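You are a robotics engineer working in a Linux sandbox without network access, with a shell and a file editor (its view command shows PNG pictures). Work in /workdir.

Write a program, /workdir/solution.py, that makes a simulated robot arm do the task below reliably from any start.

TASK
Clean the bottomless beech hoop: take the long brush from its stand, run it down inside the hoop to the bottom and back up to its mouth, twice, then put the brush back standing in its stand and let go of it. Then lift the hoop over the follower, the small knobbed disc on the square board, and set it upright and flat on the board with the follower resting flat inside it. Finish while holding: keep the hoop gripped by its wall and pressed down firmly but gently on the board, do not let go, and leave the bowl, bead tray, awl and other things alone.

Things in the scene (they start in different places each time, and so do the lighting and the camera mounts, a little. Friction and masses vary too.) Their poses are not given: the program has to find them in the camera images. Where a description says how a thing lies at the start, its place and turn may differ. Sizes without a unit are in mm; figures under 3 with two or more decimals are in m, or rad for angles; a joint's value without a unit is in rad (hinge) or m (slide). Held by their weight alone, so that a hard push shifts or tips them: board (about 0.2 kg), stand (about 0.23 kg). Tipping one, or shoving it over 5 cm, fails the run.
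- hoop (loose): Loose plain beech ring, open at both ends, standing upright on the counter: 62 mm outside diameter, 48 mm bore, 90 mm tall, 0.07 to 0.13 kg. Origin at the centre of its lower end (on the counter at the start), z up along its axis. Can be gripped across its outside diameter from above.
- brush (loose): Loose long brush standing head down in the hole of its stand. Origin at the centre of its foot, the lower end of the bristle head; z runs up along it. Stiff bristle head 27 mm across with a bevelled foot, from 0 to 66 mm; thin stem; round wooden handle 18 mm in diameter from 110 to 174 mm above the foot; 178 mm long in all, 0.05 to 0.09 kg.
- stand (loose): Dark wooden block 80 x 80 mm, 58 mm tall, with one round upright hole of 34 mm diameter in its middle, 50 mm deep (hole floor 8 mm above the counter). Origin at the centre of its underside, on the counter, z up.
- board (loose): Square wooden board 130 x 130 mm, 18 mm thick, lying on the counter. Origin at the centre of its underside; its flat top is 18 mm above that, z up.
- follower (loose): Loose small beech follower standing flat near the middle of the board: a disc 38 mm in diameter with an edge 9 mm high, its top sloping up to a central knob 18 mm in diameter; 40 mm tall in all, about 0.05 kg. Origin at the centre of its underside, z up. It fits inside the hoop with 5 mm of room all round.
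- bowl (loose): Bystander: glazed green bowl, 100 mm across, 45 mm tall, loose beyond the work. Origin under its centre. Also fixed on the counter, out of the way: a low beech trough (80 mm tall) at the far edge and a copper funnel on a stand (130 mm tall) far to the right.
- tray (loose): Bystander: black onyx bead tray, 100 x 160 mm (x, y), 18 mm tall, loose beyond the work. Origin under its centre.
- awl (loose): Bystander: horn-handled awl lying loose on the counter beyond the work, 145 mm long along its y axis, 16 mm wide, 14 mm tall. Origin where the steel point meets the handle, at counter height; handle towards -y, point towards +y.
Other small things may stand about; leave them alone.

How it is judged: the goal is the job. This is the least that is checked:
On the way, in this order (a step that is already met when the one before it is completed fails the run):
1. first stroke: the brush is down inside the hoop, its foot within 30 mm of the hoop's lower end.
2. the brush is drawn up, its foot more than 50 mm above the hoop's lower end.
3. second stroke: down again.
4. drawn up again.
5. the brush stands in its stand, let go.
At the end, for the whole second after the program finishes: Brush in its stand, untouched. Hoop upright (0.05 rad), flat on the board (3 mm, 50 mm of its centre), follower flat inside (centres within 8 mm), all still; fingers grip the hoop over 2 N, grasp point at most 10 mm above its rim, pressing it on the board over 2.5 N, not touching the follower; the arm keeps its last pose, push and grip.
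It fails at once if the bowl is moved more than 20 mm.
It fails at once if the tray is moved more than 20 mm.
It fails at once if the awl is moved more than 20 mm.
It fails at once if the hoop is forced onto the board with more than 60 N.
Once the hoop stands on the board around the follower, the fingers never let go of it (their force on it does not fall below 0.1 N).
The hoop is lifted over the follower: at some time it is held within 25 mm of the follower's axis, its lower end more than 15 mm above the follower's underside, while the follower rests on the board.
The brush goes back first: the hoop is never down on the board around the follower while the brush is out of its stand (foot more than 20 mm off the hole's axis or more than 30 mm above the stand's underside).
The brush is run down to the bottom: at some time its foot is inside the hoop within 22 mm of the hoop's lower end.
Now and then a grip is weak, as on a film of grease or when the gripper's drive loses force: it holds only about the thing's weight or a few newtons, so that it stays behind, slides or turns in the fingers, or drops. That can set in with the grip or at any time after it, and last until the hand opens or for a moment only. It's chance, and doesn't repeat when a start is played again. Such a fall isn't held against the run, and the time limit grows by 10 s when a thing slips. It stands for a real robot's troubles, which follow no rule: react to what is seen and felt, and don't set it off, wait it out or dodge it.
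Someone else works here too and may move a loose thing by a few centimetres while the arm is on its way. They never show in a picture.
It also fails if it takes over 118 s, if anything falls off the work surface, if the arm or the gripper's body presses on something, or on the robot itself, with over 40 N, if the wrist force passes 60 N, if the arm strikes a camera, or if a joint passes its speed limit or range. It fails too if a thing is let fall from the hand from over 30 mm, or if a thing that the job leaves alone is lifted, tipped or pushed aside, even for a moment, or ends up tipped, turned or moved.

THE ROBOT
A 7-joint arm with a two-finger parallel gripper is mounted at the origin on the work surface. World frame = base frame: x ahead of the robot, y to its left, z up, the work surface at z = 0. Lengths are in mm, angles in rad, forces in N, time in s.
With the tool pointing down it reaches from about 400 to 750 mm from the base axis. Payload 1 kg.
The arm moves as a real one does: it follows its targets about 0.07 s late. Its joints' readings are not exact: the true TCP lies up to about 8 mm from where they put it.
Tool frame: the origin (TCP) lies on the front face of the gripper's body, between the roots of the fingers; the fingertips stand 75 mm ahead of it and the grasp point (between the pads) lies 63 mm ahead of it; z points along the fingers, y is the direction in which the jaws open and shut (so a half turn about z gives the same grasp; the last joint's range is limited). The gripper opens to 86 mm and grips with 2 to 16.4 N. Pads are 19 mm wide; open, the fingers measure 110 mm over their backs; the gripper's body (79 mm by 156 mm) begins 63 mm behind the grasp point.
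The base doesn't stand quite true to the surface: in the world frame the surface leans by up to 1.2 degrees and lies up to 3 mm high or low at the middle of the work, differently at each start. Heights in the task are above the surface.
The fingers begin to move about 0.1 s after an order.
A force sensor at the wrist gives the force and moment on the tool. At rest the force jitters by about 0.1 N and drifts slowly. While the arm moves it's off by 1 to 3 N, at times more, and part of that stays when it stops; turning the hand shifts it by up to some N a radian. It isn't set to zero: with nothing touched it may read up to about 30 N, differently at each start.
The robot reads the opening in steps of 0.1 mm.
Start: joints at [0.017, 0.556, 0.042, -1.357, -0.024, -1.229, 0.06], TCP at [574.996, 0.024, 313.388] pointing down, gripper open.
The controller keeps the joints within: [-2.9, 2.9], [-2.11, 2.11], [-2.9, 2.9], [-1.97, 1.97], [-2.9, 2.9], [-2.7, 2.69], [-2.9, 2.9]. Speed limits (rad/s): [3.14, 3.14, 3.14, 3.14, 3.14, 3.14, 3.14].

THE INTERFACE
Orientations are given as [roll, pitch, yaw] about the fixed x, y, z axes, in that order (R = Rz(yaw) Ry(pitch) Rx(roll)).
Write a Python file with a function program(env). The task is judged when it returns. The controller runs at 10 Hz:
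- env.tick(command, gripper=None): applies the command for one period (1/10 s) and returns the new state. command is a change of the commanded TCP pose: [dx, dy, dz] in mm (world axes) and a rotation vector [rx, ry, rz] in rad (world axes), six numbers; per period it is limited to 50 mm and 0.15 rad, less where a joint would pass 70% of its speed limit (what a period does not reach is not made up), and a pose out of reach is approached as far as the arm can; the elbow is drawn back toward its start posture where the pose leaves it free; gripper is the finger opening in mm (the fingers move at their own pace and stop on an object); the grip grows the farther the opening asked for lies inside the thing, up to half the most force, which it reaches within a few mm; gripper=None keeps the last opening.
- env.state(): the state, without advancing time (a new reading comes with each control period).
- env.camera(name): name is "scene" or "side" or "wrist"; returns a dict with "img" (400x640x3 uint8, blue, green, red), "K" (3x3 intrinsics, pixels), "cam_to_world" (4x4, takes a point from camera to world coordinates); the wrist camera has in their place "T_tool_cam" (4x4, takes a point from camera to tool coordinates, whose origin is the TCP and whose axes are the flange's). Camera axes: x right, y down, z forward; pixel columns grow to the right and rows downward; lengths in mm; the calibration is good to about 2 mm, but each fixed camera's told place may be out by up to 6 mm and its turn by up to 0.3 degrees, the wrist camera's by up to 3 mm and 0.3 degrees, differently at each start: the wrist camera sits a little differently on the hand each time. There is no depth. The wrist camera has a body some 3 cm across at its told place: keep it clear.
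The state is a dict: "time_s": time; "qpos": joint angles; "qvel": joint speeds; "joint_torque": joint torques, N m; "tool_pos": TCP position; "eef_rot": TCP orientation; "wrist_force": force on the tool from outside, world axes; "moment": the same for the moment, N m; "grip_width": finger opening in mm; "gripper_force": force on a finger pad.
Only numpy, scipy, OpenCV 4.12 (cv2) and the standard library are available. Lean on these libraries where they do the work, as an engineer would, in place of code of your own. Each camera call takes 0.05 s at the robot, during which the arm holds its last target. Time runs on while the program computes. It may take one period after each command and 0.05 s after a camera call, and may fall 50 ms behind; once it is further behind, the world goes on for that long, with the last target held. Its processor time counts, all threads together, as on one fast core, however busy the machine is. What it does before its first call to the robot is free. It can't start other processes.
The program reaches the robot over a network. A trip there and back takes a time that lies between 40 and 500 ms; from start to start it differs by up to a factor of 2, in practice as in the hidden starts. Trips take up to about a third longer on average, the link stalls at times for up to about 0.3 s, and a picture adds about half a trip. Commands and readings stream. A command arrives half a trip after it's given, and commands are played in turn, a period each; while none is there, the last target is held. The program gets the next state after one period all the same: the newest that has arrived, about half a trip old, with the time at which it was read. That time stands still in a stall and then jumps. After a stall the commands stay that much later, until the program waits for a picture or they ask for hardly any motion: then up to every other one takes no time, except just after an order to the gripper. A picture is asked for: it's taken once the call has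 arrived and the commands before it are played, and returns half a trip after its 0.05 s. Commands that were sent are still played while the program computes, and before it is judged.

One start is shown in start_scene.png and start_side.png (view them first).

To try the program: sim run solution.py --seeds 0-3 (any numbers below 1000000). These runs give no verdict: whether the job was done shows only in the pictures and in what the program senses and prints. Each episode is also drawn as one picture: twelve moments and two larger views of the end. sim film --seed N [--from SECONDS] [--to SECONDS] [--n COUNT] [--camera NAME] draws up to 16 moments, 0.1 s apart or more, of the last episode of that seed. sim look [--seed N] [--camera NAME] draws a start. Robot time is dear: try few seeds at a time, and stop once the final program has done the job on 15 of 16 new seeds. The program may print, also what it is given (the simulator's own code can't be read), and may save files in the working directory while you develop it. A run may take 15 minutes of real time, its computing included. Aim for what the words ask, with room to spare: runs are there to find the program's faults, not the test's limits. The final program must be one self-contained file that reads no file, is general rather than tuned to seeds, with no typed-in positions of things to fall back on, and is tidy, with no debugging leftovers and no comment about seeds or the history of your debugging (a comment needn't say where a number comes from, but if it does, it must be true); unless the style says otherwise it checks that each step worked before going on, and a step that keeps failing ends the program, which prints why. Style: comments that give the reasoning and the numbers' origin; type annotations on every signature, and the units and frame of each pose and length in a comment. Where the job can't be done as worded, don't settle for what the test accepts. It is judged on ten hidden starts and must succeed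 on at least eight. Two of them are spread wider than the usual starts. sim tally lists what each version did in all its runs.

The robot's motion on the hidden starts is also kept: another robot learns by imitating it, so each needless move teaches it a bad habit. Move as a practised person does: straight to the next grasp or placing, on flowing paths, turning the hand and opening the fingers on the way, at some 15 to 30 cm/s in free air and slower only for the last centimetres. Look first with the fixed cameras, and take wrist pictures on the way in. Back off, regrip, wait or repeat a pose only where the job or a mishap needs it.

View /workdir/start_scene.png

View /workdir/start_side.png

```bash
cd /workdir; ls -la; sim --help; sim run --help; sim look --help; sim film --help; nproc; python3 -V; python3 -c "import numpy, scipy, cv2; print(numpy.__version__, scipy.__version__, cv2.__version__)"
```

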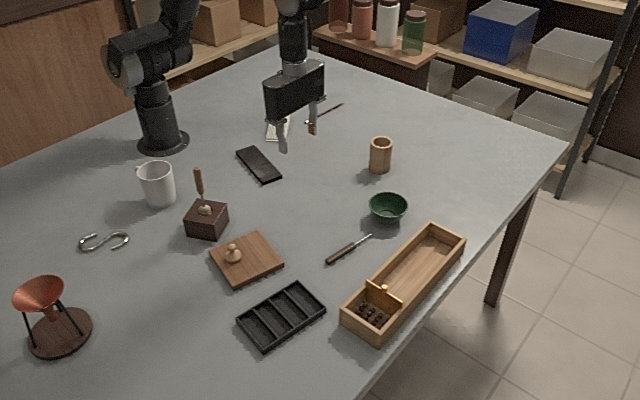

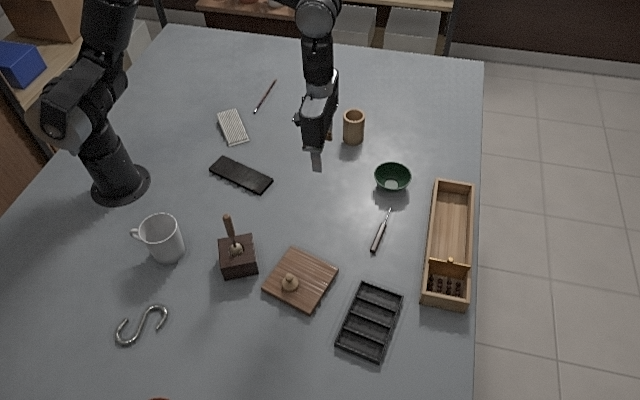

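```text
total 736
drwxr-xr-x  3 agent agent   4096 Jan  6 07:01 .
drwxr-xr-x 23 root  root    4096 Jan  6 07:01 ..
drwxr-xr-x  2 agent agent   4096 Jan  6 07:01 pics
-rw-r--r--  1 agent agent 387328 Jan  1  1970 start_scene.png
-rw-r--r--  1 agent agent 351398 Jan  1  1970 start_side.png
usage: sim [-h] {run,look,film,tally} ...

positional arguments:
  {run,look,film,tally}

options:
  -h, --help            show this help message and exit
usage: sim run [-h] [--seeds SEEDS] [--film] program

positional arguments:
  program

options:
  -h, --help     show this help message and exit
  --seeds SEEDS
  --film
usage: sim look [-h] [--seed SEED] [--camera CAMERA]

options:
  -h, --help       show this help message and exit
  --seed SEED
  --camera CAMERA
usage: sim film [-h] [--seed SEED] [--from START] [--to STOP] [--n N]
                [--camera CAMERA]

options:
  -h, --help       show this help message and exit
  --seed SEED
  --from START
  --to STOP
  --n N
  --camera CAMERA
4
Python 3.13.15
2.3.5 1.16.1 4.12.0
```

```bash
cd /workdir; mkdir -p d; cat > cap.py <<'E'
import numpy as np, pickle, time, os
def program(env):
    s=env.state(); print(s)
    out={'s':s}
    for n in ('scene','side','wrist'):
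        out[n]=env.camera(n); print(n,{k:np.round(v,3).tolist() for k,v in out[n].items() if k!='img'}, env.state()['time_s'])
    i=0
    while os.path.exists(f'/workdir/d/c{i}.pkl'): i+=1
    pickle.dump(out,open(f'/workdir/d/c{i}.pkl','wb')); print(i, os.getcwd(), [a for a in dir(env) if a[0]!='_'])
E
time sim run cap.py --seeds 0-1; ls d pics; sim look --seed 2; sim tally
```

```text
seed 0: ran (2.62 s)
  peaks (forces smoothed over 0.04 s; joint_speed as a share of its limit): {'wrist_N': 0.13, 'joint_speed': 0.0}
  printed:
    {'time_s': 0.0, 'qpos': array([ 0.01678578,  0.555868  ,  0.04367338, -1.36550441, -0.02149181,
           -1.22931987,  0.06031339]), 'qvel': array([-9.84530621e-03, -2.37872186e-03, -6.87976068e-03,  8.00402577e-05,
           -8.37752169e-04,  3.74164628e-03,  6.72005737e-04]), 'joint_torque': array([-3.39123210e-01, -3.98470979e+01, -1.86978436e+00,  9.05609843e+00,
           -6.64541952e-01, -1.68405974e-02,  9.65756379e-03]), 'tool_pos': array([572.04056518,   1.19431934, 310.33681664]), 'eef_rot': array([-3.13926256e+00,  8.73295714e-03,  9.71413292e-04]), 'wrist_force': array([  9.44213562,  18.36543975, -30.77599496]), 'moment': array([ 0.34552678, -0.24612983, -0.04215198]), 'gripper_force': 0.0, 'grip_width': 85.50399999999999}
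    scene {'K': [[503.14, 0.0, 321.032], [0.0, 503.14, 194.496], [0.0, 0.0, 1.0]], 'cam_to_world': [[0.763, 0.433, -0.481, 1180.721], [0.647, -0.5, 0.576, -687.337], [0.008, -0.75, -0.661, 884.861], [0.0, 0.0, 0.0, 1.0]]} 0.2667
    side {'K': [[456.296, 0.0, 324.301], [0.0, 456.296, 197.064], [0.0, 0.0, 1.0]], 'cam_to_world': [[0.968, 0.193, -0.159, 761.872], [0.251, -0.727, 0.639, -693.934], [0.008, -0.659, -0.752, 900.875], [0.0, 0.0, 0.0, 1.0]]} 0.7083
    wrist {'K': [[380.544, 0.0, 318.583], [0.0, 380.544, 202.191], [0.0, 0.0, 1.0]], 'T_tool_cam': [[0.001, -0.955, -0.297, 78.801], [1.0, 0.001, -0.0, -17.748], [0.001, -0.297, 0.955, -69.221], [0.0, 0.0, 0.0, 1.0]]} 1.1667
    1 /workdir ['PlanningError', 'camera', 'state', 'tick']
seed 1: ran (2.16 s)
  peaks (forces smoothed over 0.04 s; joint_speed as a share of its limit): {'wrist_N': 0.13, 'joint_speed': 0.0}
  printed:
    {'time_s': 0.0, 'qpos': array([ 0.01661771,  0.55587917,  0.04350779, -1.35714791, -0.02154304,
           -1.2295238 ,  0.06029912]), 'qvel': array([-0.00882306, -0.00064344,  0.00091076,  0.00443195,  0.0003085 ,
            0.00202917,  0.0015685 ]), 'joint_torque': array([-1.16459226e-01, -3.94063995e+01, -1.63938083e+00,  1.27200779e+01,
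           -6.40848232e-01, -2.27596758e-02,  9.62189419e-03]), 'tool_pos': array([574.92790013,   1.10037712, 313.10105996]), 'eef_rot': array([-3.13896788e+00,  6.00757603e-04,  5.04109515e-04]), 'wrist_force': array([  2.79505074, -17.35312453,  -7.93181945]), 'moment': array([-0.0469405 ,  0.10758417, -0.26290257]), 'gripper_force': 0.0, 'grip_width': 85.50399999999999}
    scene {'K': [[503.14, 0.0, 321.032], [0.0, 503.14, 194.496], [0.0, 0.0, 1.0]], 'cam_to_world': [[0.771, 0.401, -0.495, 1197.659], [0.637, -0.495, 0.591, -700.182], [-0.008, -0.771, -0.637, 844.094], [0.0, 0.0, 0.0, 1.0]]} 0.1917
    side {'K': [[456.296, 0.0, 324.301], [0.0, 456.296, 197.064], [0.0, 0.0, 1.0]], 'cam_to_world': [[0.974, 0.149, -0.171, 776.021], [0.224, -0.751, 0.621, -668.182], [-0.036, -0.643, -0.765, 919.302], [0.0, 0.0, 0.0, 1.0]]} 0.5083
    wrist {'K': [[380.544, 0.0, 318.583], [0.0, 380.544, 202.191], [0.0, 0.0, 1.0]], 'T_tool_cam': [[0.001, -0.955, -0.297, 78.801], [1.0, 0.001, -0.0, -17.751], [0.001, -0.297, 0.955, -69.224], [0.0, 0.0, 0.0, 1.0]]} 0.7833
    0 /workdir ['PlanningError', 'camera', 'state', 'tick']
2 run
d:
c0.pkl
c1.pkl

pics:
picture: /workdir/pics/look_1.png
version 1, cap.py: 2 runs, on seeds 0-1; peak wrist force 0 N, highest fall 0 mm, largest shift of a thing to be left alone 0 mm
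The program as it stands hasn't run.

real	0m3.142s
user	0m0.018s
sys	0m0.009s
```

```bash
cd /workdir; rm d/*; cat > cap.py <<'E'
import numpy as np, pickle, time, os
def program(env):
    s=env.state()
    out={'s':s}
    for n in ('scene','side','wrist'):
        out[n]=env.camera(n)
    i='%d'%(abs(out['scene']['cam_to_world'][0,3])*1000)
    pickle.dump(out,open(f'/workdir/d/c{i}.pkl','wb')); print('ID',i, env.state()['time_s'])
E
sim run cap.py --seeds 0-15 > cap.log; cat > ren.py <<'E'
import re,os
t=open('cap.log').read()
for s,i,tt in re.findall(r'seed (\d+):.*?ID (\d+) ([\d.]+)',t,re.S):
    os.rename(f'd/c{i}.pkl',f'd/s{s}.pkl'); print(s,tt)
E
python3 ren.py; python3 -c "
import pickle,cv2,numpy as np
for n in ('scene','side','wrist'):
  for h in (0,1):
    im=[pickle.load(open(f'd/s{s}.pkl','rb'))[n]['img'] for s in range(h*8,h*8+8)]+[np.zeros((400,640,3),np.uint8)]
    cv2.imwrite(f'pics/m_{n}{h}.png',np.vstack([np.hstack(im[i*3:i*3+3]) for i in range(3)]))
"
```

View /workdir/pics/m_scene0.png

View /workdir/pics/m_side0.png

View /workdir/pics/m_side1.png

View /workdir/pics/m_wrist0.png

```text
0 1.1667
1 0.7833
2 0.7917
3 0.875
4 0.7583
5 1.025
6 1.3
7 0.7333
8 0.8667
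9 1.1583
10 0.9083
11 0.75
12 0.8083
13 0.775
14 1.1083
15 0.8167
```

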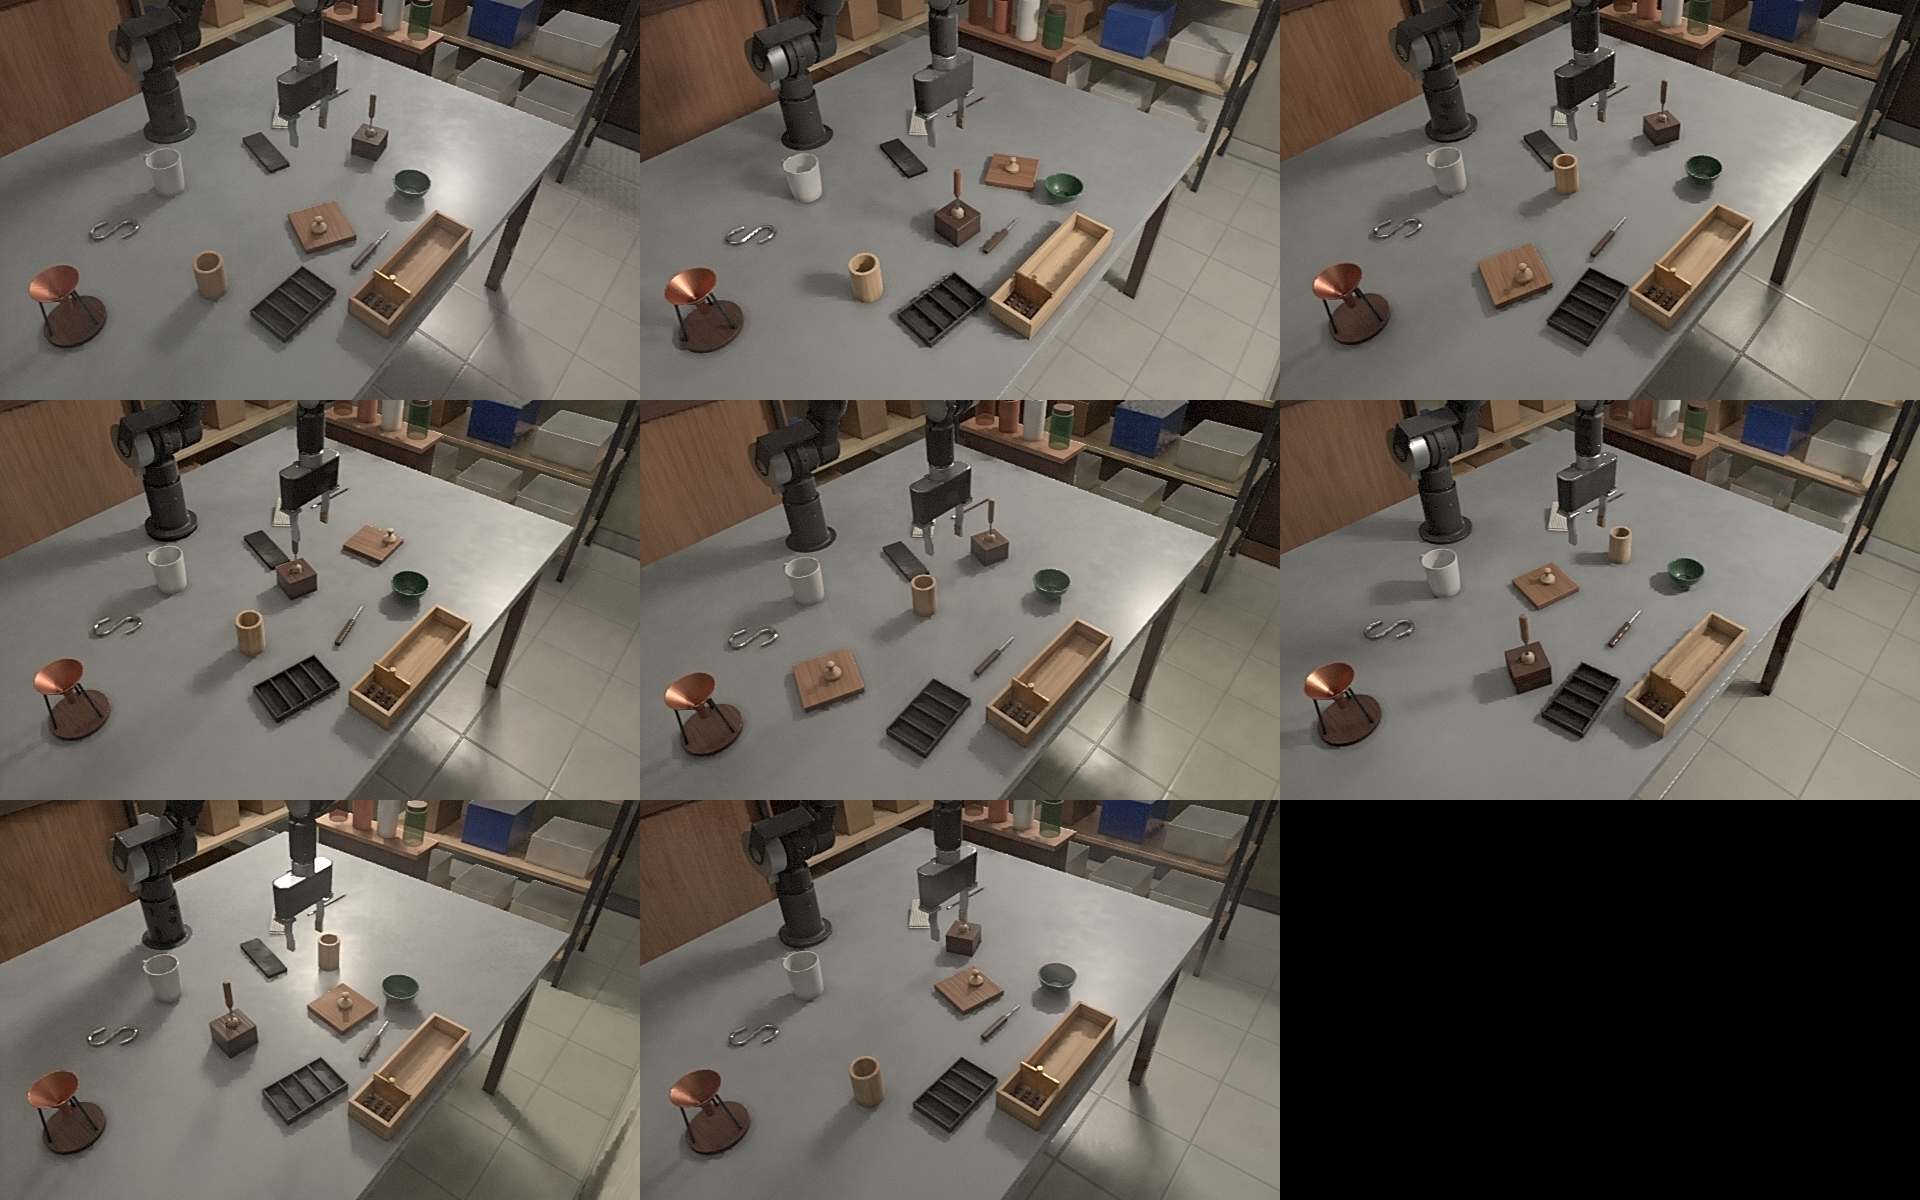

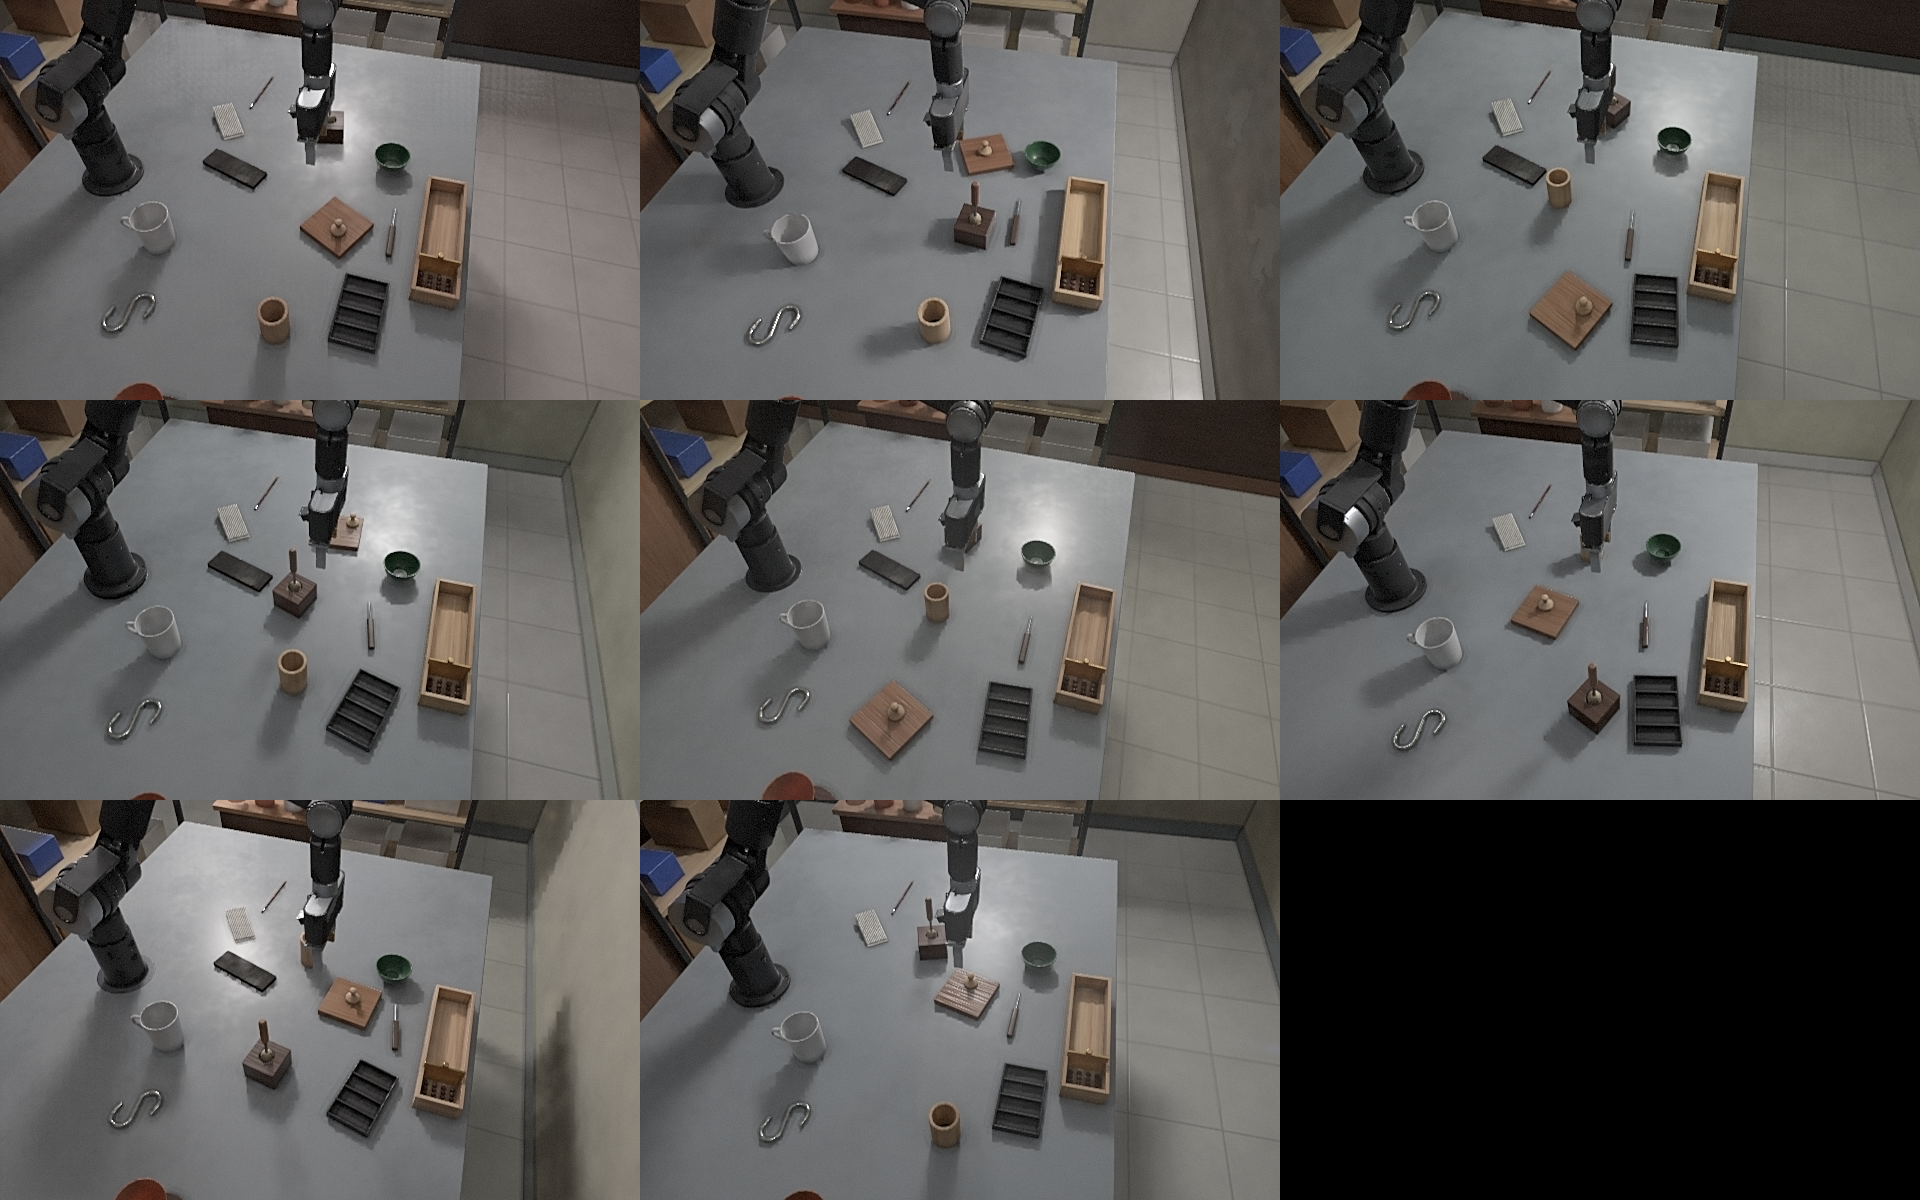

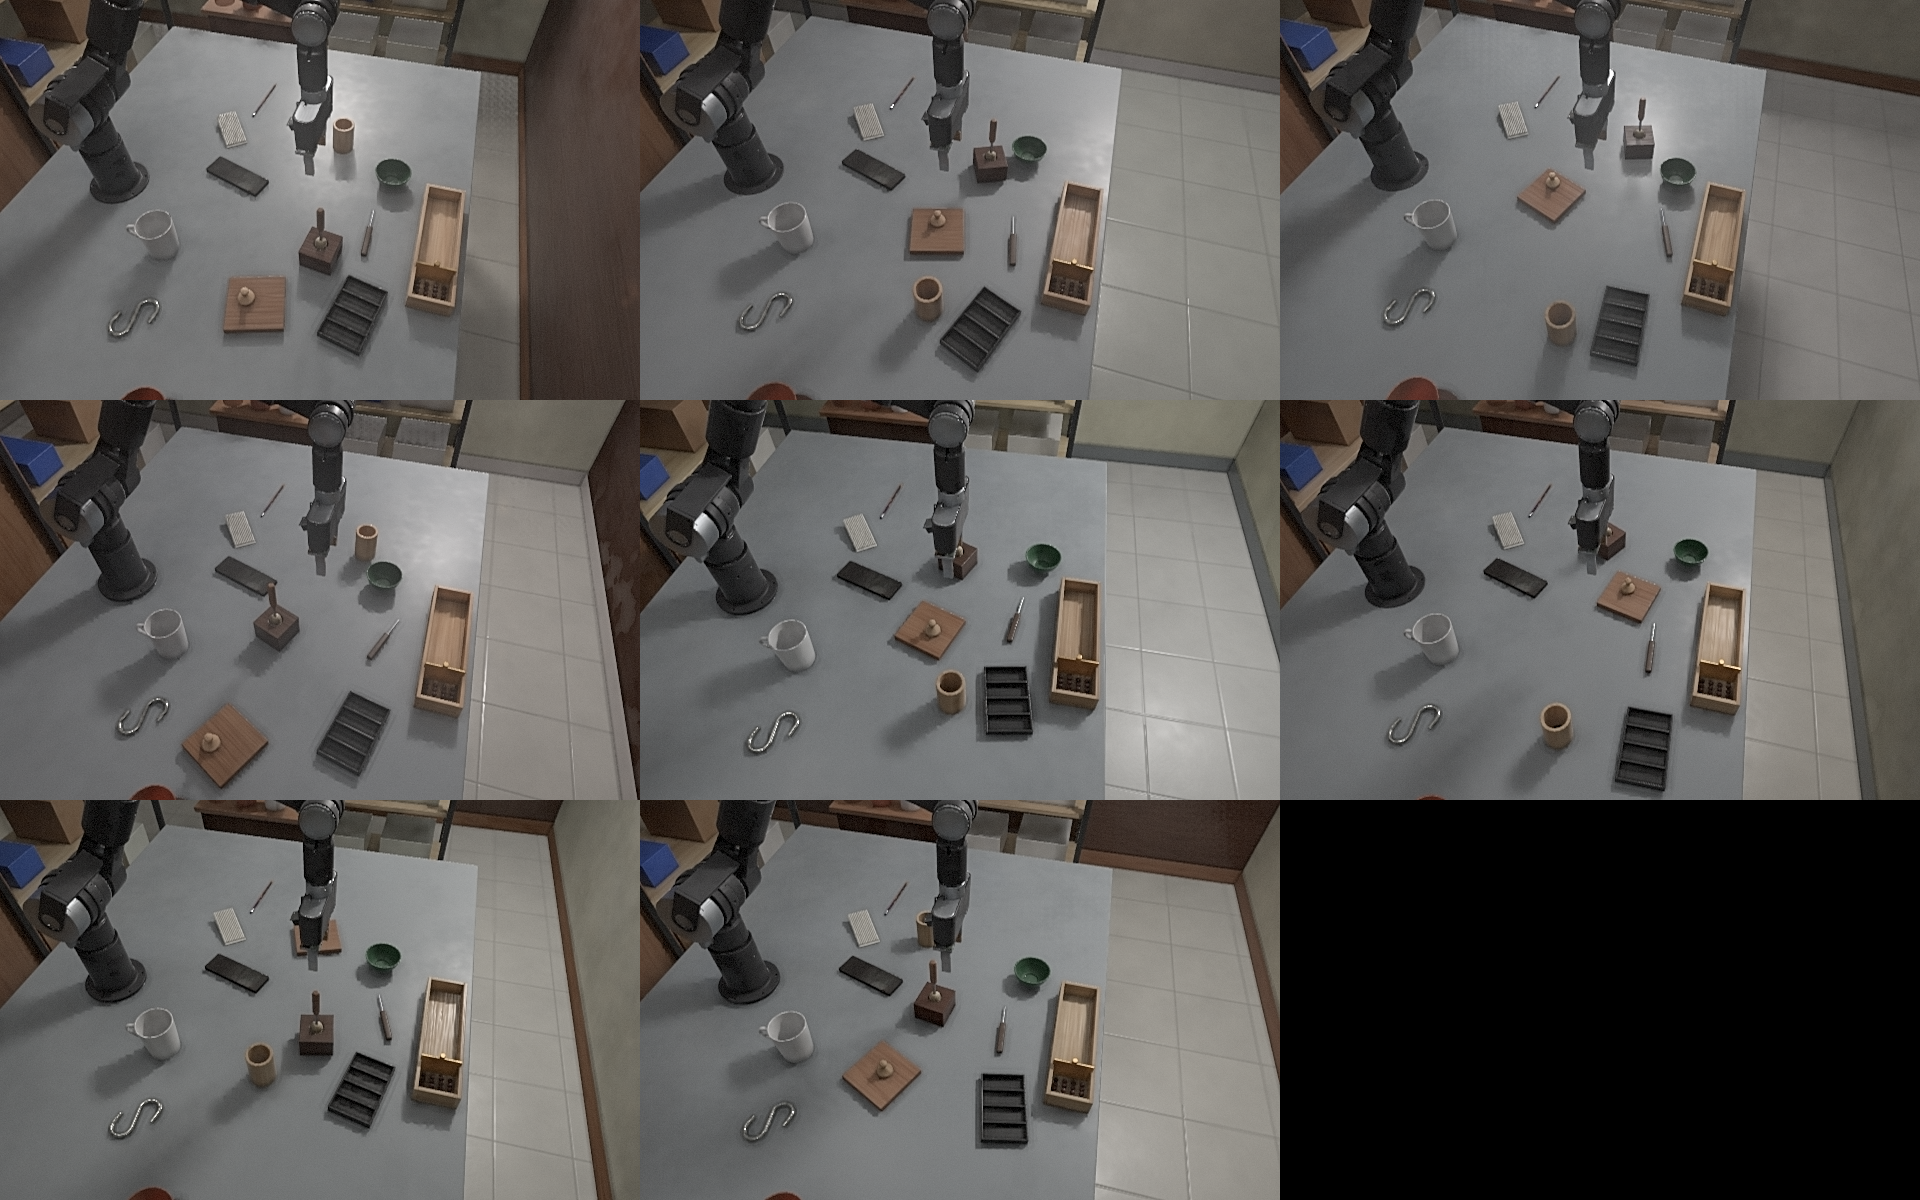

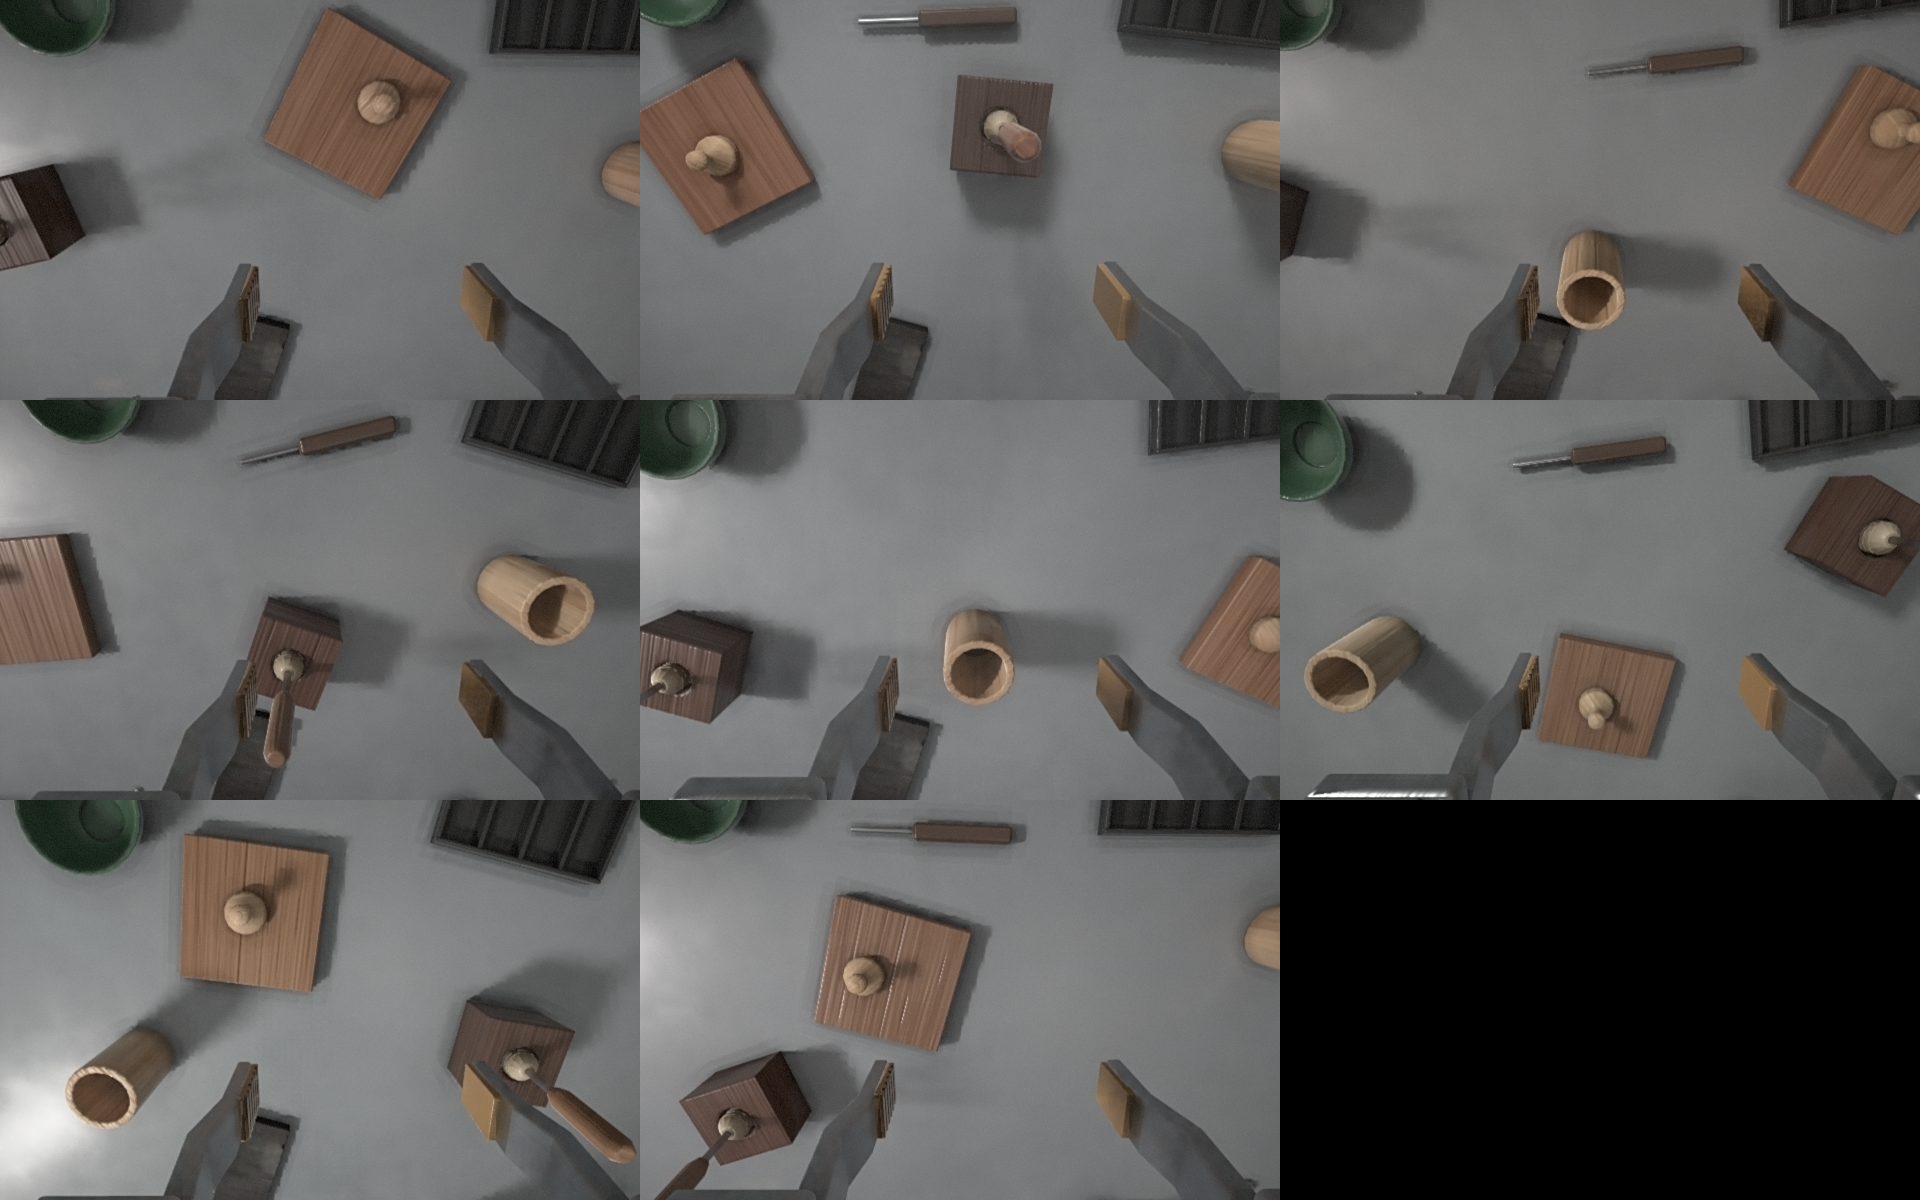

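```bash
cd /workdir; python3 -c "
import pickle,cv2,numpy as np
L=lambda s,n:pickle.load(open(f'd/s{s}.pkl','rb'))[n]['img']
def cr(s,n,x,y,w=160):
    return cv2.resize(L(s,n)[y:y+w,x:x+w],(480,480),interpolation=cv2.INTER_NEAREST)
ims=[cr(1,'wrist',285,50),cr(3,'wrist',210,220),cr(3,'wrist',460,120),cr(1,'wrist',0,70)]
def ch(i):
    f=i.astype(np.float32)+4; c=(f[...,2]-f[...,0])/(f[...,2]+f[...,0]); return cv2.applyColorMap(np.clip(c*500+40,0,255).astype(np.uint8),cv2.COLORMAP_TURBO)
ims2=[cr(7,'scene',260,80),cr(0,'scene',270,90),cr(6,'scene',220,100),cr(7,'side',240,80)]
cv2.imwrite('pics/z.png',np.vstack([np.hstack(ims),np.hstack([ch(i) for i in ims]),np.hstack(ims2),np.hstack([ch(i) for i in ims2])]))
"
```

View /workdir/pics/z.png

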